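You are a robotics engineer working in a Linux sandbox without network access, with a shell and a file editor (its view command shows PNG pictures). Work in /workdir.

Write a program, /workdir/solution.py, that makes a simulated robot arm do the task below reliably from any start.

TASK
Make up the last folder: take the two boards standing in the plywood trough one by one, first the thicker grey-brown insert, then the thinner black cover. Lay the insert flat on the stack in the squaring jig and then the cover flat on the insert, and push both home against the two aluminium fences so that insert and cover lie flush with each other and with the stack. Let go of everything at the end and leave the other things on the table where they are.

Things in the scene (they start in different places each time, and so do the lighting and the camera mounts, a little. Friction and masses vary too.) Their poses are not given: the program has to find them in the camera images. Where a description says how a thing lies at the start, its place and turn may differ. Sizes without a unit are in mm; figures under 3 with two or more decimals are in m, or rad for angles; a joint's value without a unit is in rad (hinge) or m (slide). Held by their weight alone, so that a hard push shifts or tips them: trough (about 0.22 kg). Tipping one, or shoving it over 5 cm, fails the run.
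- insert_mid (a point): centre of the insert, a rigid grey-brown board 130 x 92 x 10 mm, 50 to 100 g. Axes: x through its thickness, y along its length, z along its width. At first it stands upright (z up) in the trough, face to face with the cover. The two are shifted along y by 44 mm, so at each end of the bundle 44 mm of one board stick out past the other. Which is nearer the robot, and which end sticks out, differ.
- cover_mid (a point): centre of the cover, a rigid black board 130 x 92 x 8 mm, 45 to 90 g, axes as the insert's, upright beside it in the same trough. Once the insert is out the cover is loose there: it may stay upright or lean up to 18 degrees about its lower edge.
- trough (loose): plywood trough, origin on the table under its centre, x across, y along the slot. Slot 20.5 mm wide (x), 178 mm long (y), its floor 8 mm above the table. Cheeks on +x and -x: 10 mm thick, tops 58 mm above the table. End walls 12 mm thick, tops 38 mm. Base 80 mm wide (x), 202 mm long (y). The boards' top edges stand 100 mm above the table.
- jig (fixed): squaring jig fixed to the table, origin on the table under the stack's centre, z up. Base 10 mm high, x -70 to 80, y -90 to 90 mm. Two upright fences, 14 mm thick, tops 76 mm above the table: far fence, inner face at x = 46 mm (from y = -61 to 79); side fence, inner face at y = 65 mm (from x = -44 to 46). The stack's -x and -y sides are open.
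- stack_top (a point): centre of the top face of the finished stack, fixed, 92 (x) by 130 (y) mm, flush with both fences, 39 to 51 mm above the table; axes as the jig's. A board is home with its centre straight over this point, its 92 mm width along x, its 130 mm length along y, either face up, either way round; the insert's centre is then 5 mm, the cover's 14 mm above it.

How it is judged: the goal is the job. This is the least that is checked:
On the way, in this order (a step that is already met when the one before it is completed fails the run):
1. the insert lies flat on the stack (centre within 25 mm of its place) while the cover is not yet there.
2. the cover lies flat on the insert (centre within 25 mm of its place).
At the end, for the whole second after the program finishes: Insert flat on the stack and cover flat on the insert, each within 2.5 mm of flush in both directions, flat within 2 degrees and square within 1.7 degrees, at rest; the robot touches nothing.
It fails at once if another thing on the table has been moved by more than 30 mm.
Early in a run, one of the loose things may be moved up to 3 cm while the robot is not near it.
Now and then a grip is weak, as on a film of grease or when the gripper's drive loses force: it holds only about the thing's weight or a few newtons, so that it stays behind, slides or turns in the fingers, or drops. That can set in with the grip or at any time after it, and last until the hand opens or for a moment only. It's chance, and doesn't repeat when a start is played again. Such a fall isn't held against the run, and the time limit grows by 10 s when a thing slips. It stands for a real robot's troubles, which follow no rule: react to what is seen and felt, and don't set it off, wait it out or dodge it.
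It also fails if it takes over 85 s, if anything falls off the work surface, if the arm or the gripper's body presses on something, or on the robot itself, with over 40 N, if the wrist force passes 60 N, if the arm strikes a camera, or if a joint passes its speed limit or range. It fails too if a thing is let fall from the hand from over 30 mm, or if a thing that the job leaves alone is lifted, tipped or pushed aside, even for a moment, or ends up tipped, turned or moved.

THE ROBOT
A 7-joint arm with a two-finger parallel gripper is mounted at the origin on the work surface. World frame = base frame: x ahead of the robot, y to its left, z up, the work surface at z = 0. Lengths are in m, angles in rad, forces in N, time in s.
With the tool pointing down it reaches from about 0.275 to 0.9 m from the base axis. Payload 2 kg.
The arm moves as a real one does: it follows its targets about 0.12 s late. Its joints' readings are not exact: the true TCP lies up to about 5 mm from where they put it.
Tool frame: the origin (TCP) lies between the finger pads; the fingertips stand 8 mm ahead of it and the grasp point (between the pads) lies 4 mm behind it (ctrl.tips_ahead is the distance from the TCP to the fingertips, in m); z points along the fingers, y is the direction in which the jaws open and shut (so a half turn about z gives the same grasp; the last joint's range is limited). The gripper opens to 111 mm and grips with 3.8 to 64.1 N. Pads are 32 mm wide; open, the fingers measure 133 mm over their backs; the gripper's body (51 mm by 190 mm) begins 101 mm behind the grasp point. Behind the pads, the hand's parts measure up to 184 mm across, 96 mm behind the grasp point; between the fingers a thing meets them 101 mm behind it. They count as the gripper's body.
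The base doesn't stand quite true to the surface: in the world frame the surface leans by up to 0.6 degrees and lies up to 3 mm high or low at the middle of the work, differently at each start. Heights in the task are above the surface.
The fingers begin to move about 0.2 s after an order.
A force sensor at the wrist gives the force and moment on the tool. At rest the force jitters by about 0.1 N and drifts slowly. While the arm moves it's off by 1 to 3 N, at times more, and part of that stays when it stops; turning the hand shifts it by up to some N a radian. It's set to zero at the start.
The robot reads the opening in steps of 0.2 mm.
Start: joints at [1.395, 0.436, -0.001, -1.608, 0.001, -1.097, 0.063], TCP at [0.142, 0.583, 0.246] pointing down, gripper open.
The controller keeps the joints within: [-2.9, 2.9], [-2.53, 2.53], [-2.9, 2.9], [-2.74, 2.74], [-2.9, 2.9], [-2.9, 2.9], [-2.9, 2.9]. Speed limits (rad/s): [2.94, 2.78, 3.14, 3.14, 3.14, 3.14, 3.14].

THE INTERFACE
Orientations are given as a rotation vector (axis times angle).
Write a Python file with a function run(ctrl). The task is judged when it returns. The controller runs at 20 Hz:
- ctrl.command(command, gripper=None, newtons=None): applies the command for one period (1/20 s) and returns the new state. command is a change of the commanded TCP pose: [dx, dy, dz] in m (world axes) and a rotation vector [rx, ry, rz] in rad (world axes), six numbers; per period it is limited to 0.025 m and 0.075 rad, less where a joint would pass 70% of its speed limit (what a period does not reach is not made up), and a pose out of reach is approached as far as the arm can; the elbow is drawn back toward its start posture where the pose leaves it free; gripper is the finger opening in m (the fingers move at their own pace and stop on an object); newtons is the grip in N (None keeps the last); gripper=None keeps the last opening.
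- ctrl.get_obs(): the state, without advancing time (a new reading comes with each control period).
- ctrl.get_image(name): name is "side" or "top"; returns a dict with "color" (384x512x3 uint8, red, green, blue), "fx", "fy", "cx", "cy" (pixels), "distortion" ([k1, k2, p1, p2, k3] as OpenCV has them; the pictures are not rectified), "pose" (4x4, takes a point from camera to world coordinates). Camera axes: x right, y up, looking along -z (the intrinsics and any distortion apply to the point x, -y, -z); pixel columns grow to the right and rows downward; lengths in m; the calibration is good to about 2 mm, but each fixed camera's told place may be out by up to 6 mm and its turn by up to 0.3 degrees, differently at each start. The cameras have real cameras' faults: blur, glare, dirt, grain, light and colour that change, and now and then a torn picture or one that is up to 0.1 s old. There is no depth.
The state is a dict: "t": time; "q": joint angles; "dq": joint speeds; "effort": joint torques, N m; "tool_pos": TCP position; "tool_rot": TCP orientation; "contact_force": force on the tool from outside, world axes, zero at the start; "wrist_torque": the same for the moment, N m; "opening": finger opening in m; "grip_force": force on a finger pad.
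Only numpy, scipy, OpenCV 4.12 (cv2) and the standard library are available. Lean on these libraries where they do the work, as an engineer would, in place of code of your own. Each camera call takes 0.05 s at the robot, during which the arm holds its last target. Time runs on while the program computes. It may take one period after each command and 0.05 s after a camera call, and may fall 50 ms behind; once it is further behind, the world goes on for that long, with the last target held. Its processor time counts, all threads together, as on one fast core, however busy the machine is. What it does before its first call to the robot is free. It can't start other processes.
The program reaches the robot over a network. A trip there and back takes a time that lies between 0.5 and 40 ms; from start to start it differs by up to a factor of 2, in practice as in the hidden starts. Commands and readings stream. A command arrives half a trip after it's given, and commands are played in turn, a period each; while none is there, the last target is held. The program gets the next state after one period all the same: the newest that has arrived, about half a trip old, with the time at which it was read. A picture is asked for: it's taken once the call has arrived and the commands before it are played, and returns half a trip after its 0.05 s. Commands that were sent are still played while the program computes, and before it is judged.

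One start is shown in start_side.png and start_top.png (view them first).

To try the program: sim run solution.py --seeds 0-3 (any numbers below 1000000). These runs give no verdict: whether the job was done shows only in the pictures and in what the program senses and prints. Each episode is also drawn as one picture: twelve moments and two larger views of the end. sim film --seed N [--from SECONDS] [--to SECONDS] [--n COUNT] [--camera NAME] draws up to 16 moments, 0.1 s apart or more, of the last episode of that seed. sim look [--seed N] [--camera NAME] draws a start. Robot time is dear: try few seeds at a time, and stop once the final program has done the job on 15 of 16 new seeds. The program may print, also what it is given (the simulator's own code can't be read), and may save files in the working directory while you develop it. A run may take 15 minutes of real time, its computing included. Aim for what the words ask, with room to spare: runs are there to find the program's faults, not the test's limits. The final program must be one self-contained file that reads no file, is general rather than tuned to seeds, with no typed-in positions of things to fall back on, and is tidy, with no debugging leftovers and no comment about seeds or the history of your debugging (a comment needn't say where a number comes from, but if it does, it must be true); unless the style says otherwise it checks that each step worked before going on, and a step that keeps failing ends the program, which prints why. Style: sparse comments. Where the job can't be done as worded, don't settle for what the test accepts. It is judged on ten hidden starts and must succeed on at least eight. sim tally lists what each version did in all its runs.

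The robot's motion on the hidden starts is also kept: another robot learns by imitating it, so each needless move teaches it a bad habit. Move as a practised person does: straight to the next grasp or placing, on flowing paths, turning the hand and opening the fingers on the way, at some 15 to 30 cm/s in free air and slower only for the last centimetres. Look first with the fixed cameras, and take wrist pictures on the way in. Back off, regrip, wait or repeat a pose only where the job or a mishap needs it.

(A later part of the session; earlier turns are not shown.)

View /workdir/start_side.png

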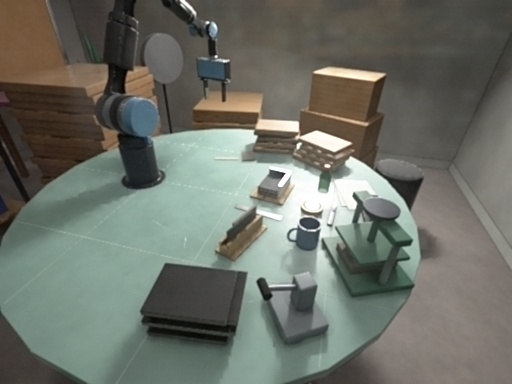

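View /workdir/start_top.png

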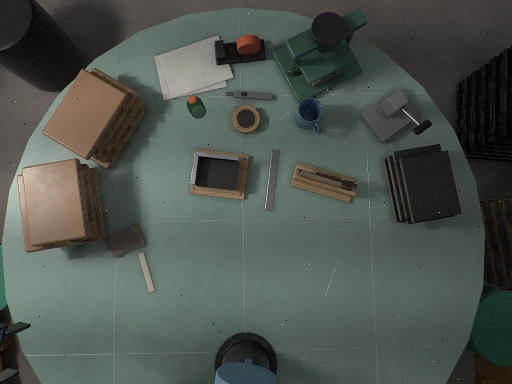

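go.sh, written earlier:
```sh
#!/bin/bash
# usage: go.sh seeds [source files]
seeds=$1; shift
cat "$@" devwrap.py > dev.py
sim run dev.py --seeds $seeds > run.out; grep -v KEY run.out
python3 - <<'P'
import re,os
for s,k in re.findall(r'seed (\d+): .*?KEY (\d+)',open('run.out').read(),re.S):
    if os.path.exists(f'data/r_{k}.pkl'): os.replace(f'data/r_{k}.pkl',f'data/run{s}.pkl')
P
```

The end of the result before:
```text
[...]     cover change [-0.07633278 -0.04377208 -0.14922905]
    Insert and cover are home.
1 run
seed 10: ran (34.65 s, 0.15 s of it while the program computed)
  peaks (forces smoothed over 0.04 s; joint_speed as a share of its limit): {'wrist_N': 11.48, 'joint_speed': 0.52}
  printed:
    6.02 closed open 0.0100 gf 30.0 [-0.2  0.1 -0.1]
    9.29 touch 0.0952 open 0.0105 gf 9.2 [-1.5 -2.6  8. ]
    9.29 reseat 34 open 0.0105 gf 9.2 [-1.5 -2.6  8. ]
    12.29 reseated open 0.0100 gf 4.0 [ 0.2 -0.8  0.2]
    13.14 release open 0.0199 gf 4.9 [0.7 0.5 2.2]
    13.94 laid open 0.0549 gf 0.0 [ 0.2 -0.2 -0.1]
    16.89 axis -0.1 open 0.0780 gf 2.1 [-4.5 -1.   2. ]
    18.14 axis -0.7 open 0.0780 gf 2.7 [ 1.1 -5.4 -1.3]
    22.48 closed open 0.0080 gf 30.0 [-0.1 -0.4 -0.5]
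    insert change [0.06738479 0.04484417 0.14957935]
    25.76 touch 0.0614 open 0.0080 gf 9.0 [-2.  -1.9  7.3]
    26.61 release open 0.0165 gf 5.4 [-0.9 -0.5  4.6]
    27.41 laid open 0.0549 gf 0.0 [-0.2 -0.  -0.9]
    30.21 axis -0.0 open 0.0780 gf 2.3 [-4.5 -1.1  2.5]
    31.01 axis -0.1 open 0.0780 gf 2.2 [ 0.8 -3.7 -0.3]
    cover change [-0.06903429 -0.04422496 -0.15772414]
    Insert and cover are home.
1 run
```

```bash
cd /workdir && wc solution.py && sed -n 1,520p solution.py
```

```bash
cd /workdir && sed -n 520,1100p solution.py
```

```bash
cd /workdir && cat go.sh devwrap.py show.py; ls; sim tally
```

```text
 1056  5968 49671 solution.py
"""Move the insert and then the cover from the trough onto the stack and square them up.

Each board is taken by its top edge, stood on the stack near the far fence, lowered
between loosened fingers until it lies flat, and pushed home with the fingers astride
the free corner. Things are found by fitting box models to the fixed cameras' pictures.
"""
from collections import deque

import cv2
import numpy as np
from scipy.optimize import differential_evolution
from scipy.spatial.transform import Rotation as Rot

cv2.setNumThreads(1)

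MM = 1e-3
LENGTH, WIDTH = 130 * MM, 92 * MM
THICK = {"insert": 10 * MM, "cover": 8 * MM}
STACK_HEIGHTS = np.array([39, 51]) * MM
BOARD_TOP, CHEEK_TOP = 100 * MM, 58 * MM
PAD_WIDTH, FINGER, FULL_OPEN = 32 * MM, 11 * MM, 111 * MM

DEPTH = 28 * MM
LET_GO = np.radians(33)
END_GRIP = 51 * MM
FIRM, EASY, LIGHT = 30, 9, 4
FAST, BRISK, SLOW, TURN_RATE = 0.27, 0.18, 0.11, 1.05
# A rigid touch from above gives about 2.5 N for each mm/s, so it takes the slower of these.
CREEP, DELICATE = 0.018, 0.006
PERIOD = 0.05
REPEATS = 3

# Mean offset of the true hand from its readings, measured against the trough and the jig.
HAND_OFFSET, HAND_TWIST = np.array([-4, 1]) * MM, 0.017


class Failure(Exception):
    """The job cannot go on."""


class Mishap(Exception):
    """A step went wrong; look again and retry."""


# ---------------------------------------------------------------- models

CORNERS = np.array([[x, y, z] for x in (-1, 1) for y in (-1, 1) for z in (-1, 1)]) / 2
FACES = np.array([[0, 1, 3, 2], [4, 5, 7, 6], [0, 1, 5, 4], [2, 3, 7, 6], [0, 2, 6, 4], [1, 3, 7, 5]])
WOOD, BASE, SLOT, FENCE, STACK, INSERT, COVER = range(1, 8)
PAINT = {"insert": INSERT, "cover": COVER}


def turn(yaw):
    c, s = np.cos(yaw), np.sin(yaw)
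    return np.array([[c, -s, 0], [s, c, 0], [0, 0, 1]])


def place(frame, local):
    """A frame on the table is x, y, yaw."""
    return np.asarray(local) @ turn(frame[2]).T + [frame[0], frame[1], 0]


def to_frame(frame, points):
    return (points - [frame[0], frame[1], 0]) @ turn(frame[2])


def box(x, y, z):
    span = np.array([x, y, z]) * MM
    return span.mean(1) + CORNERS * np.ptp(span, axis=1)


def trough_model(frame, boards):
    """A model is a list of (layer, paint, corners); boards maps a name to its x, y in the slot."""
    parts = [(0, BASE, box((-40, 40), (-101, 101), (0, 8))), (1, SLOT, box((-10, 10), (-89, 89), (7, 8)))]
    for s in (-1, 1):
        parts.append((2, WOOD, box((s * 10.25, s * 20.25), (-101, 101), (8, 58))))
        parts.append((2, WOOD, box((-10.25, 10.25), (s * 89, s * 101), (8, 38))))
    for name, (x, y) in boards.items():
        half = THICK[name] / MM / 2
        for layer, z in ((2, (8, 58)), (3, (58, 100))):
            parts.append((layer, PAINT[name], box((-half, half), (-65, 65), z) + [x, y, 0]))
    return [(layer, paint, place(frame, corners)) for layer, paint, corners in parts]


def bundle(side, end):
    return {"insert": (side * 4.5 * MM, end * 22 * MM), "cover": (-side * 5.5 * MM, -end * 22 * MM)}


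def jig_model(frame, height=45):
    parts = [(0, BASE, box((-70, 80), (-90, 90), (0, 10))), (1, STACK, box((-46, 46), (-65, 65), (10, height)))]
    for layer, z in ((1, (10, height)), (2, (height, 76))):
        parts.append((layer, FENCE, box((46, 60), (-61, 79), z)))
        parts.append((layer, FENCE, box((-44, 46), (65, 79), z)))
    return [(layer, paint, place(frame, corners)) for layer, paint, corners in parts]


def board_size(name):
    return np.array([WIDTH, LENGTH, THICK[name]])


def board_axes(angles):
    """Columns: along the width, along the length, through the thickness; from yaw, slope and tilt."""
    return Rot.from_euler("ZXY", angles).as_matrix()


def box_frame(corners):
    edges = corners[[4, 2, 1]] - corners[0]
    size = np.linalg.norm(edges, axis=1)
    return corners.mean(0), edges.T / size, size / 2


def intrusion(points, parts):
    """How deep each point lies in the table or in any of the boxes; negative when clear."""
    depth = -points[..., 2]
    for _, _, corners in parts:
        centre, axes, half = box_frame(corners)
        depth = np.maximum(depth, (half - np.abs((points - centre) @ axes)).min(-1))
    return depth


def unrest(name, centres, axes, parts):
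    """A penalty for board poses that sink into something or that nothing would hold up."""
    half = THICK[name] / 2
    sheet = grid(np.linspace(-1, 1, 8) * (WIDTH / 2 - half), np.linspace(-1, 1, 10) * (LENGTH / 2 - half), 0)
    arms = sheet.reshape(-1, 3) @ axes.transpose(0, 2, 1)
    gap = -intrusion(centres[:, None] + arms, parts) - half
    bearings = np.array([turn(angle)[:, 0] for angle in np.arange(8) * np.pi / 4])
    support = (arms @ bearings.T - 12 * np.maximum(gap - 3 * MM, 0)[..., None]).max(1).min(1)
    return 10 * np.maximum(-gap.min(1) - 1 * MM, 0) + 3 * np.clip(-support - half, 0, 0.04) + 0.3 * np.maximum(-support, 0)


def skin(size, spacing):
    """Points spread over a box's faces, and their outward area vectors."""
    count = np.maximum(np.round(size / spacing), 1).astype(int)
    ticks = [(np.arange(n) + 0.5) / n - 0.5 for n in count]
    points, areas = [], []
    for axis in range(3):
        for sign in (-1, 1):
            face = np.stack(np.meshgrid(*ticks[:axis], [sign / 2], *ticks[axis + 1:]), -1).reshape(-1, 3)
            points.append(face * size)
            areas.append(np.tile(np.eye(3)[axis] * sign * size.prod() / size[axis] / len(face), (len(face), 1)))
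    return np.concatenate(points), np.concatenate(areas)


def shifted(parts, offset):
    return [(layer, paint, corners + offset) for layer, paint, corners in parts]


# Joint axis and following link, fitted to the arm's joint and tool readings.
LINKS = [((0, 0, 1), (0, 0.09, 0)), ((0, 1, 0), (0, 0, 0.528)), ((0, 0, 1), (0, -0.078, 0)),
         ((0, -1, 0), (0, 0, 0.422)), ((0, 0, 1), (0, -0.05, 0)), ((0, -1, 0), (0, 0, 0.15))]
SHOULDER = np.array([0, 0, 0.308])


def arm_outline(obs):
    """Boxes that enclose the arm's links and the hand."""
    boxes, point, axes = [], SHOULDER, np.eye(3)
    girths = [None, (65, 65), (80, 130), (55, 55), (55, 105), (40, 40)]
    for (axis, link), angle, girth in zip(LINKS, obs["q"], girths):
        axes = axes @ Rot.from_rotvec(np.multiply(axis, angle)).as_matrix()
        if girth:
            size = [2 * girth[0] * MM, 2 * girth[1] * MM, link[2] or 2 * girth[0] * MM]
            boxes.append(point + (CORNERS * size + [0, 0, link[2] / 2]) @ axes.T)
        point = point + axes @ link
    tool, gap = Rot.from_rotvec(obs["tool_rot"]), obs["opening"] / MM / 2
    hand = [box((-34, 34), (-103, 103), (-215, -92))]
    hand += [box((-22, 22), (s * (gap - 5), s * (gap + 16)), (-100, 14)) for s in (-1, 1)]
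    return boxes + [obs["tool_pos"] + tool.apply(part) for part in hand]


# ---------------------------------------------------------------- vision

NOISE = 0.08


class View:
    """A picture with its calibration, in features that shadows change little."""

    def __init__(self, image, offset, obs):
        self.eye, self.axes = image["pose"][:3, 3] + offset, image["pose"][:3, :3] * [1, -1, -1]
        self.K = np.array([[image["fx"], 0, image["cx"]], [0, image["fy"], image["cy"]], [0, 0, 1]])
        self.dist = np.asarray(image["distortion"], float)
        r, g, b = cv2.split(np.log(cv2.GaussianBlur(image["color"].astype(np.float32), (0, 0), 0.5) + 20))
        self.feat = cv2.merge([r - g, 0.5 * (g - b), 0.1 * (r + g + b)])
        self.free = np.ones(g.shape, np.float32)
        for corners in arm_outline(obs):
            cv2.fillConvexPoly(self.free, cv2.convexHull(self.pinhole(corners)[0].astype(np.int32)), 0)

    def pinhole(self, points):
        """Pixels and depths, quickly, without the lens distortion."""
        local = (points - self.eye) @ self.axes
        return ((local / np.maximum(local[..., 2:], 0.05)) @ self.K[:2].T).astype(np.float32), local[..., 2]

    def project(self, points):
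        local = ((points - self.eye) @ self.axes).reshape(-1, 3)
        uv = cv2.projectPoints(local, np.zeros(3), np.zeros(3), self.K, self.dist)[0]
        return uv.reshape(points.shape[:-1] + (2,))

    def sample(self, uv):
        uv = uv.astype(np.float32)
        return [cv2.remap(a, uv, None, cv2.INTER_LINEAR, borderMode=cv2.BORDER_REPLICATE) for a in (self.feat, self.free)]

    def exposure(self, other):
        return np.median(self.feat[::8, ::8] - other.feat[::8, ::8], (0, 1))

    def depth(self, parts):
        depth = np.full(self.free.shape, 9, np.float32)
        for _, _, corners in parts:
            mask = np.zeros(depth.shape, np.uint8)
            v, u = np.nonzero(cv2.fillConvexPoly(mask, cv2.convexHull(np.round(self.project(corners)).astype(np.int32)), 1))
            centre, axes, half = box_frame(corners)
            rays = np.c_[u, v, np.ones(len(u))] @ np.linalg.inv(self.K).T @ self.axes.T @ axes
            entry = ((centre - self.eye) @ axes - np.sign(rays) * half) / rays
            depth[v, u] = np.minimum(depth[v, u], entry.max(1))
        return depth

    def draw(self, parts, lo, hi):
        """Labels at four times the resolution, one for each face direction of each paint."""
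        boxes = np.array([p[2] for p in parts])
        uv = np.round(((self.project(boxes) - lo + 0.5) * 4 - 0.5) * 16).astype(np.int32)
        mid = boxes[:, FACES].mean(2)
        normal = mid - boxes.mean(1, keepdims=True)
        facing = np.sum(normal * (self.eye - mid), 2) / np.linalg.norm(normal, axis=2)
        far = np.linalg.norm(np.maximum(facing[:, :4], 0), axis=1)
        labels = np.zeros((hi - lo)[::-1] * 4, np.uint8)
        for i in np.lexsort((-far, [p[0] for p in parts])):
            for f in np.flatnonzero(facing[i] > 0):
                cv2.fillConvexPoly(labels, uv[i, FACES[f]], int(parts[i][1] * 3 + f // 2), cv2.LINE_8, 4)
        return labels


class Match:
    """Compares a window of a picture with a drawing whose colours are learnt from that picture."""

    def __init__(self, view, parts, margin=8):
        uv, size = view.project(np.concatenate([p[2] for p in parts])), np.array(view.free.shape[::-1])
        self.view = view
        self.lo = np.clip(uv.min(0) - margin, 0, size - 8).astype(int)
        self.hi = np.clip(uv.max(0) + margin, self.lo + 8, size).astype(int)
        self.crop = np.s_[self.lo[1]:self.hi[1], self.lo[0]:self.hi[0]]
        self.seen, self.free = view.feat[self.crop], view.free[self.crop]

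    def learn(self, parts):
        fine = self.view.draw(parts, self.lo, self.hi)
        labels = fine[2::4, 2::4]
        inside = cv2.morphologyEx(fine, cv2.MORPH_GRADIENT, np.ones((7, 7), np.uint8))[2::4, 2::4] == 0
        weight = ((inside + 0.05) * self.free).ravel()
        total = np.bincount(labels.ravel(), weight, 256) + 1e-6
        self.palette = np.zeros((256, 4), np.float32)
        for c in range(3):
            channel = self.seen[..., c].ravel()
            self.palette[:, c] = (np.bincount(labels.ravel(), weight * channel, 256) + 1e-6 * channel.mean()) / total
        self.palette[0] = 0, 0, 0, 1
        outside = (cv2.dilate(labels, np.ones((3, 3), np.uint8)) == 0) * self.free + np.float32(1e-6)
        spread = cv2.GaussianBlur(np.dstack([self.seen * outside[..., None], outside]), (0, 0), 5)
        self.back = spread[..., :3] / spread[..., 3:]

    def drawing(self, parts):
        fine = np.take(self.palette, self.view.draw(parts, self.lo, self.hi), 0)
        drawn = cv2.GaussianBlur(cv2.resize(fine, self.free.shape[::-1], interpolation=cv2.INTER_AREA), (0, 0), 0.7)
        return drawn[..., :3] + drawn[..., 3:] * self.back

    def residual(self, parts):
        return ((self.drawing(parts) - self.seen) * self.free[..., None]).reshape(-1, 3)

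    def shade(self, paint):
        return self.palette[paint * 3 + 2, 2]


def misfit(residual):
    return np.log1p((residual ** 2).sum(-1) / NOISE ** 2)


def fit(matches, model, start, steps, rounds=6):
    """Robust Gauss-Newton, relearning the colours each round. Returns the parameters and the misfit."""
    x = np.array(start, float)

    def residual(p):
        parts = model(p)
        return np.concatenate([m.residual(parts) for m in matches])

    for k in range(rounds + 1):
        for m in matches:
            m.learn(model(x))
        res = residual(x)
        if k == rounds:
            return x, misfit(res).sum()
        weight, sign = np.repeat(np.exp(-misfit(res)), 3), (-1) ** k
        J = np.stack([sign * (residual(x + sign * d) - res).ravel() for d in np.diag(steps)], 1)
        move = np.linalg.solve((J.T * weight) @ J + 1e-3 * np.eye(len(x)), (J.T * weight) @ res.ravel())
        x -= steps * np.clip(1.5 * move, -3, 3)


def grid(xs, ys, z):
    return np.stack(np.meshgrid(xs, ys, [z], indexing="ij"), -1)[:, :, 0]


CELL = 6 * MM
REACH = grid(np.arange(0.24, 0.9, CELL), np.arange(-0.52, 0.52, CELL), 0.03)


def patterns(patches, yaws):
    """Plan views, at each yaw in degrees, of (x range, y range, *values) patches in mm."""
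    span = np.arange(-22, 23) * CELL / MM
    views = []
    for yaw in np.radians(yaws):
        x, y, _ = np.moveaxis(grid(span, span, 0) @ turn(yaw), 2, 0)
        picture = np.zeros(x.shape + (len(patches[0]) - 2,), np.float32)
        for (x0, x1), (y0, y1), *value in patches:
            picture[(x > x0) & (x < x1) & (y > y0) & (y < y1)] = value
        rows, cols = (np.flatnonzero(picture.any((a, 2))) for a in (1, 0))
        r, c = max(rows[0] - 2, 0), max(cols[0] - 2, 0)
        views.append((yaw, (22 - r, 22 - c), picture[r:rows[-1] + 3, c:cols[-1] + 3].copy()))
    return views


# The values are how wood-coloured and how bright a patch is compared with the table.
JIG_PATTERNS = patterns([((-70, 80), (-90, 90), 0.5, 0), ((-46, 60), (-65, 79), 0.15, 0.05),
                         ((-46, 46), (-65, 65), 0.15, -0.25)], range(-40, 41, 8))
TROUGH_PATTERNS = patterns([((-40, 40), (-101, 101), 0.5, 0), ((-9, 9), (-87, 87), 0.35, -0.12)], range(-56, 57, 8))
REACH_STEP = 6


def search(plan, views, method=cv2.TM_CCOEFF_NORMED):
    found = []
    for yaw, (row, col), picture in views:
        _, score, _, (c, r) = cv2.minMaxLoc(cv2.matchTemplate(plan, picture, method))
        found.append((score, np.r_[REACH[r + row, c + col, :2], yaw]))
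    return max(found, key=lambda f: f[0])


def reach_pixels(view):
    coarse = view.project(REACH[::REACH_STEP, ::REACH_STEP]).astype(np.float32)
    rows, cols = np.indices(REACH.shape[:2], np.float32) / REACH_STEP
    return cv2.remap(coarse, cols, rows, cv2.INTER_LINEAR, borderMode=cv2.BORDER_REPLICATE)


INSERT_TINT = np.float32([0.12, 0.05, 0.18])
NUDGES = grid(*[np.arange(-39, 40, 3) * MM] * 2, 0).reshape(-1, 3)
FRAME_STEPS = np.array([1.5 * MM, 1.5 * MM, 0.015])


class Scene:
    """Where the jig, the trough and the boards in it are, and how far the cameras are out."""

    def __init__(self, arm):
        self.arm, self.insert_known = arm, False
        self.offset = {"top": np.zeros(3), "side": np.zeros(3)}
        for _ in range(3):
            if self.survey():
                return
        raise Failure("the jig and the loaded trough were not found in the pictures")

    def look(self, camera):
        image = self.arm.ctrl.get_image(camera)
        return View(image, self.offset[camera], self.arm.ctrl.get_obs())

    def survey(self):
        top, side = self.look("top"), self.look("side")
        feat = top.sample(reach_pixels(top))[0]
        plan = cv2.merge([feat[..., 0] + feat[..., 1], feat[..., 2]])
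        (jig_score, jig), (trough_score, trough) = search(plan, JIG_PATTERNS), search(plan, TROUGH_PATTERNS)
        if min(jig_score, trough_score) < 0.5:
            return False
        jig = fit([Match(top, jig_model(jig))], jig_model, jig, FRAME_STEPS)[0]
        above = Match(top, trough_model(trough, bundle(0, 0)), 10)
        trough = fit([above], lambda p: trough_model(p, bundle(0, 0)), trough, FRAME_STEPS)[0]

        across, steps = side.axes[:, :2], np.full(2, 2 * MM)
        parts = jig_model(jig)
        jig_slip = fit([Match(side, parts)], lambda p: shifted(parts, across @ p), [0, 0], steps)[0]
        beside = Match(side, shifted(trough_model(trough, bundle(0, 0)), across @ jig_slip), 10)
        options = []
        for boards in (bundle(s, e) for s in (-1, 1) for e in (-1, 1)):
            above.learn(trough_model(trough, boards))
            if above.shade(INSERT) > above.shade(COVER):
                frame, cost = fit([above], lambda p: trough_model(p, boards), trough, FRAME_STEPS, 3)
                parts = trough_model(frame, boards)
                slip, more = fit([beside], lambda p: shifted(parts, across @ p), jig_slip, steps, 4)
                options.append((cost + more, boards, frame, slip))
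        if not options:
            return False
        _, self.boards, self.trough, slip = min(options, key=lambda o: o[0])
        self.jig, self.known = jig, {"top": top, "side": side}
        self.first_trough, self.first_boards = self.trough.copy(), dict(self.boards)

        # The cameras are about equally trustworthy, so their disagreement is shared out.
        slip, doubt = (slip + jig_slip) / 2, np.diag([1, 1, 0.6])
        side.eye -= across @ slip
        self.offset["side"] -= across @ slip
        self.correct(doubt @ across @ np.linalg.solve(across.T @ doubt @ across + np.eye(2), slip))
        self.correct(-HAND_OFFSET)
        return True

    def correct(self, error):
        error = np.r_[error[:2], 0]
        self.jig, self.trough, self.first_trough = self.jig + error, self.trough + error, self.first_trough + error
        for camera, view in self.known.items():
            self.offset[camera] += error
            view.eye += error

    def trough_shift(self, views, shifts):
        """The shift of the trough that best matches its first pictures, and how much better than none."""
        local = np.random.default_rng(0).uniform([-48, -110, 0], [48, 110, 60], (400, 3)) * MM
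        points, shifts = place(self.trough, local), np.vstack([np.zeros(3), shifts])
        cost = 0
        for camera, view in views.items():
            known, centre = self.known[camera], points.mean(0)
            before, was_free = known.sample(known.project(place(self.first_trough, local))[None])
            now, free = view.sample(view.project(points) + (view.project(centre + shifts) - view.project(centre))[:, None])
            weight = was_free * free
            cost += (misfit(now - before - view.exposure(known)) * weight + 0.5 * (1 - weight)).mean(1)
        best = cost.argmin()
        return shifts[best], cost[0] - cost[best]

    def follow_trough(self, views):
        start = self.trough + self.trough_shift(views, NUDGES)[0]
        matches = [Match(view, trough_model(start, self.boards)) for view in views.values()]
        self.trough = fit(matches, lambda p: trough_model(p, self.boards), start, FRAME_STEPS, 4)[0]
        print("refit", start, self.trough)

    def check_trough(self, thorough):
        side = self.look("side")
        shift, gain = self.trough_shift({"side": side}, NUDGES)
        print("shift", shift, gain)
        if thorough or np.linalg.norm(shift) > 4 * MM and gain > 0.03:
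            self.follow_trough({"side": side, "top": self.look("top")})

    def learn_from_grip(self):
        """Closing the jaws draws the trough to where it was thought to be; that shows the cameras' error."""
        across = np.arange(-15, 16)[:, None] * MM * turn(self.trough[2])[:, 0]
        shift, gain = self.trough_shift({"side": self.look("side")}, across)
        print("grip shift", shift @ turn(self.trough[2])[:, 0], gain)
        if gain > 0.03:
            self.correct(-shift)
            self.trough += shift

    def obstacles(self, lost):
        standing = {name: xy for name, xy in self.boards.items() if name != lost}
        return trough_model(self.trough, standing), jig_model(self.jig, STACK_HEIGHTS[0] / MM + 10 * (lost == "cover"))

    def novelty(self, camera, view, lost):
        """Positive where a pixel is unlike the scene without the lost board, negative where it is like it."""
        known, trough = self.known[camera], self.obstacles(lost)[0]
        expected = known.feat + view.exposure(known)
        first = trough_model(self.first_trough, self.first_boards)
        match, earlier = Match(view, trough + first), Match(known, trough + first)
        earlier.learn(first)
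        earlier.palette[1:, :3] += view.exposure(known)
        earlier.back += view.exposure(known)
        redrawn = cv2.dilate(view.draw(trough + first, match.lo, match.hi)[2::4, 2::4], np.ones((3, 3))) > 0
        expected[match.crop][redrawn] = earlier.drawing(trough)[redrawn]
        change = cv2.GaussianBlur(view.feat - expected, (0, 0), 0.8)
        change[..., 2] *= np.where(change[..., 2] < 0, 0.6, 1)
        novelty = 1 - np.exp(-(change ** 2).sum(2) / 0.13 ** 2)
        # From the side, glare can make a board look like the table, so only local contrast counts.
        usual = 0.35 if camera == "top" else 0.1 + cv2.GaussianBlur(novelty, (0, 0), 12)
        return (novelty - usual) * view.free * known.free

    def find_clutter(self, top):
        """Points of the table that something covers."""
        colour = top.sample(reach_pixels(top))[0][..., :2]
        return REACH[np.linalg.norm(colour - np.median(colour, (0, 1)), axis=2) > 0.09]

    def stack_change(self, camera, view):
        """How the colour of the stack's top differs from the known picture; None if it is hidden."""
        face = place(self.jig, grid(np.arange(-36, 25, 6) * MM, np.arange(-48, 49, 6) * MM, 0.055))
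        known = self.known[camera]
        (now, free), (before, _) = view.sample(view.project(face)), known.sample(known.project(face))
        change = (now - before - view.exposure(known))[free == 1]
        return np.median(change, 0) if len(change) > 30 else None

    def sees_insert(self):
        """Whether the stack has turned grey-brown; if so the known pictures are tinted to match."""
        change = self.stack_change("top", self.look("top"))
        print("insert change", change)
        if change is not None and change @ INSERT_TINT < 0.35 * INSERT_TINT @ INSERT_TINT:
            return False
        for known in self.known.values():
            face = np.round(known.project(place(self.jig, box((-46, 46), (-65, 65), (50, 55))))).astype(np.int32)
            inside = cv2.fillConvexPoly(np.zeros_like(known.free), cv2.convexHull(face), 1) > 0
            known.feat[inside] += INSERT_TINT if change is None else change
        self.insert_known = True
        return True

    def sees_cover(self):
        change = self.stack_change("top", self.look("top"))
        print("cover change", change)
        return change is None or -change @ INSERT_TINT > 0.35 * INSERT_TINT @ INSERT_TINT

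    def locate(self, name, near):
        """Centre and axes of a board that was lost near a point; None if it stands in the slot."""
        views = {camera: self.look(camera) for camera in self.known}
        self.follow_trough(views)
        parts = sum(self.obstacles(name), [])
        maps = [(view, self.novelty(camera, view, name), view.depth(parts)) for camera, view in views.items()]
        points, areas = skin(board_size(name), 15 * MM)

        def cost(poses, near_parts):
            centres, axes = poses[:3].T, board_axes(poses[3:].T)
            world = centres[:, None] + points @ axes.transpose(0, 2, 1)
            normals = areas @ axes.transpose(0, 2, 1)
            score = 0
            for view, novelty, depth in maps:
                uv, distance = view.pinhole(world)
                shown = np.maximum(((view.eye - world) * normals).sum(2), 0) / np.linalg.norm(view.eye - world, axis=2)
                shown *= distance < cv2.remap(depth, uv, None, cv2.INTER_NEAREST) + 5 * MM
                score += (shown * cv2.remap(novelty, uv, None, cv2.INTER_LINEAR)).sum(1) / (WIDTH * LENGTH)
            return unrest(name, centres, axes, near_parts) + 0.3 * poses[2] - score

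        top, novelty, _ = maps[0]
        heat = cv2.GaussianBlur(cv2.remap(np.maximum(novelty, 0), reach_pixels(top), None, cv2.INTER_LINEAR), (0, 0), 4)
        heat[np.linalg.norm(REACH[..., :2] - near[:2], axis=2) > 0.25] = -1
        results = []
        for k in range(2):
            spot = REACH[np.unravel_index(heat.argmax(), heat.shape)][:2]
            heat[np.linalg.norm(REACH[..., :2] - spot, axis=2) < 0.1] = -1
            near_parts = [part for part in parts if np.linalg.norm(part[2].mean(0)[:2] - spot) < 0.22]
            for tilt in ((-0.8, 0.8), (0.7, 2.45)):
                bounds = [(c - 0.05, c + 0.05) for c in spot] + [(0, 0.12), (-1.8, 1.8), (-0.8, 0.8), tilt]
```

```text
                bounds = [(c - 0.05, c + 0.05) for c in spot] + [(0, 0.12), (-1.8, 1.8), (-0.8, 0.8), tilt]
                results.append(differential_evolution(cost, bounds, (near_parts,), popsize=12, maxiter=60, tol=0, polish=False,
                                                      vectorized=True, updating="deferred", rng=k))
        best = min(results, key=lambda r: r.fun)
        self.clutter = self.find_clutter(top)
        print("locate", best.x.round(3), [(round(float(r.fun), 2), r.x.round(2).tolist()) for r in results[:2]])
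        self.debug = maps
        if best.fun > -0.02:
            raise Failure(f"the {name} was lost and cannot be found in the pictures")
        centre, axes = best.x[:3], board_axes(best.x[3:])
        x, y, z = to_frame(self.trough, centre)
        if abs(x) < 14 * MM and abs(y) < 32 * MM and abs(z - 54 * MM) < 9 * MM and abs(axes[2, 2]) < 0.35:
            return self.find_in_slot(name, views)
        return centre, axes

    def find_in_slot(self, name, views):
        matches = [Match(view, trough_model(self.trough, self.first_boards)) for view in views.values()]
        options = [{**self.boards, name: (self.first_boards[name][0], y)} for y in np.arange(-24, 25, 3) * MM]
        self.boards = min(options, key=lambda boards: fit(matches, lambda _: trough_model(self.trough, boards), [], [], 0)[1])
        print("slot", self.boards)


# ---------------------------------------------------------------- motion

DOWN = Rot.from_matrix([[0, 1, 0], [1, 0, 0], [0, 0, -1]]) * Rot.from_euler("z", HAND_TWIST)
SMOOTH = np.sin(np.linspace(0, np.pi, 13)[1:-1])
SMOOTH /= SMOOTH.sum()


def attitude(pose):
    """A hand pose is x, y, z, yaw, pitch, roll; at zero angles it points down with its jaws along x."""
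    return Rot.from_euler("ZYX", [pose[3], -pose[4], pose[5]]) * DOWN


def hand_pose(frame, local, yaw=0.0, pitch=0.0):
    return np.r_[place(frame, local), frame[2] + yaw, pitch, 0]


def moved(pose, offset):
    return pose + np.r_[offset, 0, 0, 0]


def at_height(pose, z):
    return np.r_[pose[:2], z, pose[3:]]


class Arm:
    """Plays queued straight strokes through a moving average, which rounds corners, starts and stops."""

    def __init__(self, ctrl):
        self.ctrl, self.obs = ctrl, ctrl.get_obs()
        self.opening, self.wanted, self.newtons = self.obs["opening"], self.obs["opening"], FIRM
        self.forces = deque([self.obs["contact_force"]], 4)
        self.sent = self.actual()
        self.halt(self.sent)

    def actual(self):
        yaw, pitch, roll = (Rot.from_rotvec(self.obs["tool_rot"]) * DOWN.inv()).as_euler("ZYX")
        return np.r_[self.obs["tool_pos"], yaw, -pitch, roll]

    def halt(self, pose):
        self.goal, self.queue = pose, deque()
        self.recent = deque([pose] * len(SMOOTH), len(SMOOTH))

    def go(self, pose, speed):
        change = pose - self.goal
        seconds = max(np.linalg.norm(change[:3]) / speed, np.linalg.norm(change[3:]) / TURN_RATE)
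        self.queue.extend(np.linspace(self.goal, pose, max(round(seconds / PERIOD), 1) + 1)[1:])
        self.goal = pose

    def grip(self, opening, newtons=FIRM):
        self.wanted, self.newtons = opening, newtons
        self.opening = self.obs["opening"] if opening > 0 else min(self.opening, self.obs["opening"])

    def step(self):
        self.recent.append(self.queue.popleft() if self.queue else self.goal)
        change = SMOOTH @ np.array(self.recent) - self.sent
        # The controller drops what exceeds its limits for a period, so stay under them.
        pose = self.sent + change / max(1, np.linalg.norm(change[:3]) / 0.018, np.linalg.norm(change[3:]) / 0.065)
        self.opening += np.clip(self.wanted - self.opening, -6 * MM, 6 * MM)
        twist = (attitude(pose) * attitude(self.sent).inv()).as_rotvec()
        self.obs = self.ctrl.command(np.r_[pose[:3] - self.sent[:3], twist], self.opening, self.newtons)
        self.sent = pose
        self.forces.append(self.obs["contact_force"])
        before, now = np.linalg.norm(self.forces[-2]), np.linalg.norm(self.forces[-1])
        if before < 33 <= now:
            self.stop(self.forces[-1] / now * 5 * MM)
            raise Mishap("the hand ran into something")

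    def stop(self, rebound=(0, 0, 0)):
        self.halt(np.r_[self.obs["tool_pos"] + rebound, self.sent[3:]])

    def coast(self):
        self.goal, self.queue = self.recent[-1], deque()

    def settle(self):
        """Come to rest in free air and take up any travel that the controller has dropped."""
        self.play(tail=0.8)
        if np.linalg.norm(self.actual()[:3] - self.sent[:3]) > 4 * MM:
            self.sent = self.actual()
            self.halt(self.sent)

    def play(self, until=None, tail=0.0):
        """Run until the queue is empty plus tail seconds; true if until() stopped it early."""
        for _ in range(len(self.queue) + round(tail / PERIOD)):
            self.step()
            if until and until():
                self.stop()
                return True
        return False

    def feeler(self, direction, newtons):
        zero, direction = np.mean(self.forces, 0), np.divide(direction, np.linalg.norm(direction))
        return lambda: (zero - self.obs["contact_force"]) @ direction > newtons

    def touch(self, reach, speed=CREEP, newtons=3, watch=lambda: False):
        """Finish the queued strokes and creep on by reach; true if something pushed back on the way."""
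        creeping = np.linalg.norm(reach) / speed
        self.go(moved(self.goal, reach), speed)
        for limit, tail in ((newtons + 3, 0.15 - creeping), (newtons, 0.4)):
            felt = self.feeler(reach, limit)
            if self.play(lambda: watch() or felt(), tail):
                return True
        return False

    def close(self):
        self.grip(0)
        self.play(lambda: self.obs["grip_force"] > FIRM / 2 or self.obs["opening"] < 2 * MM, 1.5)
        self.play(tail=PERIOD)
        return self.obs["opening"]


# ---------------------------------------------------------------- regripping a lost board

def pose_for(point, jaws, fingers):
    """The hand pose with these axes, of the two that suits the last joint's range."""
    for sign in (1, -1):
        axes = np.c_[np.cross(sign * jaws, fingers), sign * jaws, fingers]
        yaw, pitch, roll = (Rot.from_matrix(axes) * DOWN.inv()).as_euler("ZYX")
        if -2.15 < yaw - np.arctan2(point[1], point[0]) <= np.pi - 2.15:
            break
    return np.r_[point, yaw, -pitch, roll]


def hand_points(opening, tips):
    finger = skin(np.array([PAD_WIDTH, FINGER, 0.1]), 8 * MM)[0] + [0, 0, tips - 0.05]
    body = skin(np.array([51, 190, 10]) * MM, 15 * MM)[0] + [0, 0, -0.105]
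    return np.vstack([finger + [0, s * (opening + FINGER) / 2, 0] for s in (-1, 1)] + [body])


def plan_grip(name, centre, axes, parts, tips):
    """A clear grip (pose, opening, place along the board): by the top edge if it stands, else across its width."""
    width, length, normal = (axes * np.where(axes[2] < 0, -1, 1)).T
    if abs(length[2]) > 0.6:
        return None
    if normal[2] < 0.65:
        tip, ways = centre + width * (WIDTH / 2 - DEPTH), [(normal, -width, 60 * MM), (normal, -width, 36 * MM)]
    else:
        tip, ways = centre + normal * (THICK[name] / 2 - 5 * MM), [(width, -normal, FULL_OPEN)]
        if normal[2] > 0.99:
            ways.insert(0, (turn(np.arctan2(width[1], width[0]))[:, 0], np.array([0, 0, -1]), FULL_OPEN))
    for jaws, fingers, opening in ways:
        options = []
        for along in np.array([0, -20, 20, -38, 38, -52, 52]) * MM:
            pose = pose_for(tip + length * along - fingers * tips, jaws, fingers)
            points = pose[:3] + attitude(pose).apply(hand_points(opening, tips))
            if points[:, 2].min() > -5 * MM:
                # The table stops the fingertips, so only what stands on it is in the way.
                points[:, 2] = np.maximum(points[:, 2], 6 * MM)
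                clearance = min(-intrusion(points, parts).max(), 6 * MM)
                sign = np.sign((attitude(pose) * DOWN.inv()).apply([0, 1, 0]) @ length)
                if clearance > 1 * MM:
                    options.append((clearance - 0.05 * abs(along), (pose, opening, sign * along)))
        if options:
            return max(options, key=lambda o: o[0])[1]


def plan_drag(centre, axes, clutter):
    """The shift of a lying board that crosses least clutter and leaves most room for the fingers."""
    def under(offset, margin):
        local = (clutter - centre - offset)[:, :2] @ axes[:2, :2] / np.linalg.norm(axes[:2, :2], axis=0)
        return (np.abs(local) < np.array([WIDTH, LENGTH]) / 2 + margin).all(1)

    def cost(shift):
        crossed = 3 * (under(shift, 0) | under(shift / 2, 0)) + under(shift, [24 * MM, -20 * MM])
        return crossed[others].sum() + 40 * np.linalg.norm(shift) - 100 * shift @ axes[:, 2] * np.sign(axes[2, 2])

    others = ~under(0, 4 * MM)
    return min((turn(k * np.pi / 12)[:, 0] * length for k in range(24) for length in (0.03, 0.05, 0.075)), key=cost)


# ---------------------------------------------------------------- the job

class Job:
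    def __init__(self, ctrl):
        self.arm, self.tips = Arm(ctrl), ctrl.tips_ahead
        self.scene = Scene(self.arm)
        self.name = "insert"
        self.in_slot, self.slot_tries = True, 0
        self.floor = STACK_HEIGHTS[1]
        self.doubt = np.array([6, 9]) * MM
        self.pushed = set()
        self.seen_home = set()
        self.lost_at = None
        print("survey", self.scene.jig.round(3), self.scene.trough.round(3), np.sign(self.scene.boards["insert"]))

    def mark(self, text):
        o = self.arm.obs
        print("%.2f" % o["t"], text, "open %.4f" % o["opening"], "gf %.1f" % o["grip_force"], o["contact_force"].round(1))

    def run(self):
        mishaps = []
        while True:
            try:
                if mishaps:
                    self.back_off()
                    if mishaps.count(mishaps[-1]) > REPEATS or len(mishaps) > 2 * REPEATS + 2:
                        self.arm.settle()
                        raise Failure(f"it keeps going wrong ({mishaps[-1]})")
                return self.work()
            except Mishap as mishap:
                mishaps.append(f"{self.name}: {mishap}")
                self.mark("MISHAP")
                print(mishaps[-1])
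                self.slot_tries += 1
                self.in_slot &= self.slot_tries < 3

    def work(self):
        while True:
            self.push(self.from_slot() if self.in_slot else self.from_elsewhere())
            if self.name == "cover":
                return self.finish()
            self.scene.boards.pop("insert", None)
            self.name, self.floor, self.in_slot, self.slot_tries = "cover", self.top, True, 0

    def back_off(self):
        arm = self.arm
        arm.coast()
        self.lost_at = place(self.scene.jig, [0, 0, 0]) if self.name in self.pushed else arm.obs["tool_pos"]
        if arm.wanted == 0:
            arm.grip(np.clip(arm.obs["opening"] + 12 * MM, 30 * MM, FULL_OPEN), LIGHT)
            arm.play(tail=0.3 if arm.obs["grip_force"] > 0.1 or self.in_slot else 0)
        if not self.in_slot:
            arm.go(at_height(arm.goal, max(arm.goal[2], 0.2)), BRISK)

    def swing_aside(self, bearing, radius):
        self.arm.go(np.r_[turn(bearing)[:2, 0] * radius, 0.22, self.arm.goal[3], 0, 0], FAST)
        self.arm.settle()

    def slot_grip(self):
        boards = self.scene.boards
        x, y = boards[self.name]
        along = np.sign(y - boards["cover"][1]) * END_GRIP
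        local = [x if along else 0, y + along, BOARD_TOP - DEPTH + self.tips]
        return hand_pose(self.scene.trough, local), along

    def from_slot(self):
        arm, scene, name = self.arm, self.scene, self.name
        grip, along = self.slot_grip()
        far = np.linalg.norm((grip - arm.goal)[:2]) > 20 * MM
        if far:
            arm.go(at_height(grip, max(0.17, arm.goal[2] - 0.05)), FAST)
            arm.play(tail=-0.8)
        arm.grip(54 * MM if along else 80 * MM)
        if far:
            arm.go(at_height(grip, 0.155), BRISK)
        arm.play(tail=0.1 if far else 0.35)
        scene.check_trough(thorough=not far)
        aimed, grip = grip, self.slot_grip()[0]
        if np.linalg.norm((grip - aimed)[:2]) > 6 * MM:
            arm.go(at_height(grip, max(arm.goal[2], 0.135)), SLOW)
        size = self.pinch(grip)
        self.mark("closed")
        if along and abs(size - THICK["cover"]) < 0.9 * MM:
            scene.boards = {board: (x, -y) for board, (x, y) in scene.boards.items()}
            scene.first_boards = dict(scene.boards)
        elif along and size > THICK[name] + 5 * MM:
            scene.boards[name] = np.add(scene.boards[name], [0, np.sign(along) * 8 * MM])
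        if abs(size - THICK[name]) > 0.9 * MM:
            raise Mishap(f"the jaws closed to {size / MM:.0f} mm")
        if name == "cover" and not scene.insert_known:
            self.confirm("insert", scene.sees_insert)
        elif not self.pushed:
            scene.learn_from_grip()
        return self.lay_by_edge(along)

    def pinch(self, grip):
        arm = self.arm
        arm.go(grip, SLOW)
        arm.play(tail=min(0.15 - len(arm.queue) * PERIOD, 0))
        if arm.play(arm.feeler([0, 0, -1], 6), 0.35):
            arm.go(moved(arm.goal, [0, 0, 0.03]), SLOW)
            arm.play()
            raise Mishap("the fingers met something on the way down")
        return arm.close()

    def check_hold(self):
        if self.arm.obs["grip_force"] < 0.1 or self.arm.obs["opening"] < THICK[self.name] - 2 * MM:
            if self.in_slot or self.arm.goal[2] < self.arm.obs["tool_pos"][2] - 5 * MM or not self.arm.queue:
                self.arm.stop([0, 0, 5 * MM])
            raise Mishap("it slipped out of the fingers")

    def carry(self, height, to):
        arm, start = self.arm, self.arm.goal[2]

        def watch():
            rise = arm.obs["tool_pos"][2] - start
            self.in_slot &= rise < 45 * MM
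            self.check_hold()
            if rise < 8 * MM and self.in_slot and arm.obs["grip_force"] < FIRM / 2:
                arm.halt(at_height(arm.sent, start))
                raise Mishap("the grip is weak")

        arm.go(at_height(arm.goal, max(height, start + 0.05)), BRISK)
        arm.go(to, FAST)
        arm.play(watch)
        self.in_slot = False

    def set_down(self, margin, speed):
        lowest = STACK_HEIGHTS[0] + THICK["insert"] * (self.name == "cover") - 9 * MM
        if not self.arm.touch([0, 0, lowest - self.floor - margin], speed, 3.5, self.check_hold):
            raise Mishap("it did not meet the stack")

    def lay_by_edge(self, along):
        """Returns how far out, in x and y, the board may lie from home."""
        arm, jig, t = self.arm, self.scene.jig, THICK[self.name]
        # Close to the base, a steeper pitch would take the wrist through its singularity.
        pitch = np.radians(np.interp(np.hypot(*jig[:2]), [0.43, 0.62], [16, 27]))
        fingers, jaws = np.array([np.sin(pitch), 0, -np.cos(pitch)]), np.array([np.cos(pitch), 0, np.sin(pitch)])
        short = self.doubt + [t * np.cos(pitch) + 3 * MM, 3 * MM]
        foot = np.array([WIDTH / 2 - short[0], along - short[1], 0])
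        upright = np.pi / 2 - pitch

        def pose(floor, lean=upright, gap=t, depth=DEPTH, back=0.0):
            edge = foot + [-back, 0, floor] + WIDTH * np.array([-np.cos(lean), 0, np.sin(lean)])
            return hand_pose(jig, edge + fingers * (depth - self.tips) + jaws * gap / 2, 0, pitch)

        # Held off centre, a board can swing down in the fingers, so it is carried higher.
        foot_height = 0.14 if along else 0.105
        slide = turn(jig[2]) @ fingers
        entry = moved(pose(self.floor), -slide * (foot_height - self.floor) / np.cos(pitch))
        self.carry(foot_height + WIDTH - DEPTH + self.tips, entry)
        arm.newtons = EASY
        arm.go(pose(self.floor + 6 * MM), SLOW)
        self.set_down(6 * MM, CREEP)
        floor = arm.goal[2] - pose(0)[2]
        self.mark("touch %.4f" % floor)
        if floor > self.floor + 8 * MM:
            sag, floor = (floor - self.floor + 3 * MM) / np.cos(pitch), self.floor - 3 * MM
            self.reseat(pose(floor), slide, along, sag)
            self.top = self.floor + t
        else:
            self.top = floor + t + 2 * MM

        # The board pivots on its foot, first about the far fingertip, then resting on the near pad.
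        leans = np.linspace(upright, 0, 31)[1:]
        bends = upright - np.maximum(leans, LET_GO)
        opened = np.clip((LET_GO - leans) / 0.3, 0, 1)
        gaps = (1 - opened) * (DEPTH * np.sin(bends) + t * np.cos(bends)) + opened * 55 * MM
        depths = (1 - opened) * (DEPTH * np.cos(bends) - t * np.sin(bends)) + opened * 20 * MM
        for lean, gap, depth in zip(leans, gaps, depths):
            way = pose(floor, lean, gap, depth, 16 * MM * max(1 - lean / 0.3, 0))
            way[2] = max(way[2], floor + 8 * MM + self.tips * np.cos(pitch) + gap / 2 * np.sin(pitch))
            arm.go(way, FAST)
        arm.grip(0, LIGHT)
        for k in range(-3, len(leans)):
            if k >= 0 and opened[k]:
                if arm.wanted == 0:
                    self.mark("release")
                arm.wanted = arm.opening = gaps[k]
            arm.step()
        self.mark("laid")
        return short + [2 * MM, self.doubt[1]]

    def reseat(self, seated, slide, along, sag):
        """The board has slid or swung down in the fingers: stand its low corner in place and rock it level."""
        arm = self.arm
        reach, drop = LENGTH / 2 + abs(along), WIDTH - DEPTH + 12 * MM
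        radius, level = np.hypot(reach, drop), np.arctan2(drop, reach)
        outward = np.sign(along) * turn(self.scene.jig[2])[:, 1]
        swung = np.arcsin(min((drop + sag) / radius, 0.98))
        arc = [moved(seated, outward * (radius * np.cos(a) - reach) - slide * (radius * np.sin(a) - drop))
               for a in np.linspace(swung, level, 12)]
        self.mark("reseat %.0f" % np.degrees(swung - level))
        arm.go(moved(arm.goal, [0, 0, 8 * MM]), SLOW)
        arm.go(moved(arc[0], [0, 0, 8 * MM]), SLOW)
        arm.touch([0, 0, -14 * MM], newtons=2)
        arm.newtons = LIGHT
        for way in arc[1:]:
            arm.go(way, 0.05)
        arm.play(self.check_hold, 0.3)
        self.mark("reseated")

    def lay_flat(self, along):
        arm = self.arm
        short = self.doubt + [FINGER + 5 * MM, 3 * MM]
        above = hand_pose(self.scene.jig, [-short[0], along - short[1], self.floor + self.tips + 10 * MM])
        self.carry(0.135, at_height(above, 0.125))
        arm.go(above, SLOW)
        arm.newtons = EASY
        self.set_down(10 * MM, DELICATE)
        self.mark("flat touch")
        arm.halt(moved(arm.goal, [0, 0, 1 * MM]))
        arm.grip(WIDTH + 7 * MM)
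        arm.play(tail=0.35)
        self.top = self.floor + THICK[self.name]
        return short + self.doubt

    def from_elsewhere(self):
        arm, scene, name = self.arm, self.scene, self.name
        for _ in range(3):
            self.swing_aside(np.copysign(0.85, arm.goal[1]), 0.55)
            found = scene.locate(name, self.lost_at)
            self.mark("located")
            if found is None:
                self.in_slot, self.slot_tries = True, 0
                return self.from_slot()

            centre, axes = found
            on_jig = to_frame(scene.jig, centre + CORNERS * board_size(name) @ axes.T)
            out = -on_jig.min(0)[:2] - [WIDTH / 2, LENGTH / 2]
            square = abs(axes[:, 1] @ turn(scene.jig[2])[:, 1]) > 0.93 and abs(axes[2, 2]) > 0.96
            if square and np.all(out < 50 * MM) and np.all(on_jig.max(0)[:2] < [53 * MM, 72 * MM]) and centre[2] > 0.03:
                self.top = self.floor + THICK[name]
                self.seen_home.add(name)
                return np.maximum(out, 0) + self.doubt

            plan = plan_grip(name, centre, axes, sum(scene.obstacles(name), []), self.tips)
            if plan:
                return self.regrip(*plan)
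            if abs(axes[2, 2]) < 0.5:
                break
            self.drag(centre + [0, 0, THICK[name] / 2], plan_drag(centre, axes, scene.clutter))
        raise Failure(f"the {name} lies where the fingers cannot take it")

    def come_over(self, pose, opening):
        arm, back = self.arm, attitude(pose).apply([0, 0, -0.05])
        arm.go(at_height(moved(pose, back), max(pose[2] + 0.06, 0.16)), FAST)
        arm.grip(opening)
        arm.play()
        arm.go(moved(pose, back), BRISK)

    def regrip(self, pose, opening, along):
        arm, flat = self.arm, opening > WIDTH
        self.mark("regrip %s %.3f %.3f" % (pose.round(3), opening, along))
        self.come_over(pose, opening)
        if flat:
            ahead = attitude(pose).apply([0, 0, 1])
            arm.go(moved(pose, -ahead * 14 * MM), SLOW)
            if arm.touch(ahead * 23 * MM, DELICATE):
                arm.halt(moved(arm.goal, -ahead * 1.5 * MM))
            self.mark("down %s" % arm.goal.round(3))
        size = arm.close() if flat else self.pinch(pose)
        self.mark("closed")
        if abs(size - (WIDTH if flat else THICK[self.name])) > (4 if flat else 0.9) * MM:
            raise Mishap(f"the jaws closed to {size / MM:.0f} mm")
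        return self.lay_flat(along) if flat else self.lay_by_edge(along)

    def drag(self, point, shift):
        """Press on a lying board with the fingertips and draw it into the open."""
        arm = self.arm
        self.mark("drag %s" % shift.round(3))
        pose = pose_for(point + [0, 0, self.tips + 14 * MM], shift / np.linalg.norm(shift), np.array([0, 0, -1]))
        self.come_over(pose, 4 * MM)
        arm.go(pose, SLOW)
        arm.play(tail=0.4)
        unloaded = arm.obs["contact_force"][2]
        if not arm.touch([0, 0, -26 * MM], DELICATE):
            raise Mishap("it is not where it was seen")
        steps = left = round(np.linalg.norm(shift) / (1.6 * MM))
        for _ in range(120):
            load = arm.obs["contact_force"][2] - unloaded
            left -= load > 2
            arm.halt(moved(arm.goal, shift / steps * (load > 2) + [0, 0, min((load - 9) * 0.02, 0.6) * MM]))
            arm.step()
            if left == 0:
                break
        arm.go(at_height(arm.goal, 0.2), BRISK)

    def push(self, out):
        """Push the board home with one finger at each open side, until they meet the stack."""
        arm, scene = self.arm, self.scene
        yaw, opening = np.radians(-50), 78 * MM
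        jaws, ahead, _ = turn(yaw).T
        home = np.array([opening * jaws[0] - WIDTH, -opening * jaws[1] - LENGTH, 0]) / 2 - ahead * PAD_WIDTH / 2
        home[2] = 29 * MM + self.tips
        room = out + 8 * MM
        start = hand_pose(scene.jig, home - [*room, 0], yaw)
        clear = self.top + self.tips + 14 * MM
        arm.go(at_height(arm.goal, max(arm.goal[2], clear + 12 * MM)), SLOW)
        if np.linalg.norm((start - arm.goal)[:2]) > 0.2:
            arm.go(at_height(start, 0.15), FAST)
        arm.go(at_height(start, clear), BRISK)
        arm.play(tail=-0.6)
        arm.grip(opening)
        arm.play(tail=0.1)
        arm.go(start, SLOW)
        if arm.play(arm.feeler([0, 0, -1], 6), 0.15):
            raise Mishap("the fingers met something beside the stack")

        # One finger at a time: both together can wedge a skew board.
        error = np.zeros(3)
        for axis, distance, doubt in zip(turn(scene.jig[2]).T, room, self.doubt):
            arm.go(moved(arm.goal, axis * (distance - doubt - 1 * MM)), 0.06)
            met = arm.touch(axis * (doubt + 16 * MM))
            off = (arm.goal[:3] - place(scene.jig, home)) @ axis
            self.mark("axis %.1f" % (off / MM))
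            arm.halt(moved(arm.goal, -axis * 1.3 * MM))
            if not met or off < (-1.5 * MM if self.pushed else -15 * MM):
                arm.halt(moved(arm.goal, -axis * 3 * MM))
                raise Mishap("the push did not end at the side of the stack")
            error += off * axis
        scene.correct(error)
        self.pushed.add(self.name)
        self.doubt = np.array([3, 3]) * MM
        arm.go(moved(arm.goal, turn(scene.jig[2]) @ [-6 * MM, -6 * MM, 2 * MM]), 0.04)
        arm.go(at_height(arm.goal, 0.14), BRISK)

    def confirm(self, name, seen):
        if not seen() and name not in self.seen_home:
            if name != self.name:
                self.name, self.in_slot, self.floor = name, False, STACK_HEIGHTS[1]
            raise Mishap("it is not on the stack")
        self.seen_home.add(name)

    def finish(self):
        x, y, _ = self.scene.jig
        self.swing_aside(np.arctan2(y + np.copysign(0.16, y) - 0.04, x - 0.05), np.hypot(x, y))
        self.confirm("cover", self.scene.sees_cover)
        print("Insert and cover are home.")


def run(ctrl):
    try:
        Job(ctrl).run()
    except Failure as reason:
        print("Stopped:", reason)
```

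```text
#!/bin/bash
# usage: go.sh seeds [source files]
seeds=$1; shift
(cat solution.py; echo; echo "FAULT = ${1:-None}"; cat devwrap.py) > dev.py
sim run dev.py --seeds $seeds > run.out; grep -v KEY run.out
python3 - <<'P'
import re,os
for s,k in re.findall(r"seed (\d+): (?:(?!\nseed ).)*?KEY (\d+)",open('run.out').read(),re.S):
    if os.path.exists(f'data/r_{k}.pkl'): os.replace(f'data/r_{k}.pkl',f'data/run{s}.pkl')
P


import pickle as _pk, zlib as _zl, traceback as _tb
_run = run


def at0(s):
    n, a, b = FAULT[:3]
    return a + (b - a) * (_zl.crc32(s.ims[0][1]['pose'].tobytes()) % 1000) / 1000


class _Log:
    def __init__(s, c):
        s.c, s.tips_ahead, s.log, s.ims = c, c.tips_ahead, [], []

    held = told = False
    grips = 0

    def get_obs(s):
        return s.c.get_obs()

    def command(s, cmd, gripper=None, newtons=None):
        last = s.log[-1] if s.log else None
        if last and last['grip_force'] > 15 and gripper < 0.005 and not s.held:
            s.held, s.t0, s.w = True, last['t'], last['opening']
            s.grips += 1
        if s.held and gripper > s.w + .005:
            s.held = False
        g = gripper
        if FAULT and s.held:
            n, a, b, d, extra = FAULT
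            at = a + (b - a) * (_zl.crc32(s.ims[0][1]['pose'].tobytes()) % 1000) / 1000
            if s.grips == n and 0 <= last['t'] - s.t0 - at < d:
                g = s.w + extra
                if not s.told:
                    s.told = True
                    print('FAULT at %.2f (+%.2f)' % (last['t'], at))
        o = s.c.command(cmd, gripper=g, newtons=newtons)
        if s.told and FAULT[4] < .002 and 0 <= o['t'] - s.t0 - at0(s) < FAULT[3] + .5 and o['opening'] > s.w - .001:
            o = dict(o, grip_force=max(o['grip_force'], 20))
        s.log.append(dict(o, cmd=np.array(cmd), g=gripper, n=newtons))
        return o

    def get_image(s, n):
        i = s.c.get_image(n)
        s.ims.append((n, i, s.c.get_obs()))
        return i


if isinstance(FAULT, (int, float)):
    ROLL, FAULT = FAULT, None
    _sg = Job.slot_grip

    def _rolled(self):
        g, along = _sg(self)
        if along:
            g[5] = -np.sign(along) * np.radians(ROLL)
            g[:3] += turn(g[3])[:, 1] * np.sign(along) * -0.004 * np.sin(np.radians(ROLL)) + [0, 0, 0.004 * (1 - np.cos(np.radians(ROLL)))]
        return g, along
    Job.slot_grip = _rolled


def run(ctrl):
    L = _Log(ctrl)
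    try:
        _run(L)
    except Exception:
        print(_tb.format_exc())
    k = _zl.crc32(L.ims[0][1]['pose'].tobytes())
    _pk.dump((L.log, L.ims), open(f'data/r_{k}.pkl', 'wb'))
    print('KEY', k)
import pickle,sys,numpy as np
np.set_printoptions(precision=3,suppress=True,linewidth=190,floatmode='fixed',sign=' ')
log,ims=pickle.load(open(f'data/run{sys.argv[1]}.pkl','rb'))
a,b=float(sys.argv[2]),float(sys.argv[3]);st=int(sys.argv[4]) if len(sys.argv)>4 else 1
for o in [o for o in log if a<=o['t']<=b][::st]:
    print('%.2f'%o['t'],(o['tool_pos']*1e3).round(1).tolist(),'g %.1f o %.1f gf %.1f'%((o['g'] or 0)*1e3,o['opening']*1e3,o['grip_force']),o['contact_force'].round(1).tolist(),o['wrist_torque'])
data
dev.py
devwrap.py
drops.py
feas.py
go.sh
grab.out
grab.py
kin.py
kin_id.py
looks
mot.py
ns.py
ns2.py
offl.py
pics
plot.py
probe1.py
run.out
show.py
solution.py
start_side.png
start_top.png
t1.py
t2.py
t3.py
t4.py
t5.py
t6.py
v0.py
vis.py
z.png
z2.png
versions 1-3: 32 runs
version 4, dev.py: 1 runs, on seeds 11; peak wrist force 3 N, highest fall 0 mm, largest shift of a thing to be left alone 10 mm
version 5, dev.py: 3 runs, on seeds 11-13; peak wrist force 20 N, highest fall 0 mm, largest shift of a thing to be left alone 9 mm
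version 6, dev.py: 2 runs, on seeds 1-2; peak wrist force 23 N, highest fall 0 mm, largest shift of a thing to be left alone 11 mm
version 7, dev.py: 8 runs, on seeds 14-21; peak wrist force 62 N, highest fall 93 mm, largest shift of a thing to be left alone 10 mm
version 8, dev.py: 4 runs, on seeds 22-25; peak wrist force 15 N, highest fall 0 mm, largest shift of a thing to be left alone 4 mm
version 9, dev.py: 3 runs, on seeds 14,19,21; peak wrist force 60 N, highest fall 48 mm, largest shift of a thing to be left alone 4 mm
version 10, dev.py: 2 runs, on seeds 14,21; peak wrist force 60 N, highest fall 51 mm, largest shift of a thing to be left alone 37 mm
version 11, dev.py: 2 runs, on seeds 14,17; peak wrist force 18 N, highest fall 99 mm, largest shift of a thing to be left alone 4 mm
version 12, dev.py: 4 runs, on seeds 26-29; peak wrist force 20 N, highest fall 72 mm, largest shift of a thing to be left alone 34 mm
version 13, dev.py: 2 runs, on seeds 4-5; peak wrist force 9 N, highest fall 0 mm, largest shift of a thing to be left alone 3 mm
version 14, dev.py: 1 runs, on seeds 7; peak wrist force 13 N, highest fall 0 mm, largest shift of a thing to be left alone 3 mm
version 15, dev.py: 1 runs, on seeds 10; peak wrist force 12 N, highest fall 0 mm, largest shift of a thing to be left alone 0 mm
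The program as it stands hasn't run.
```

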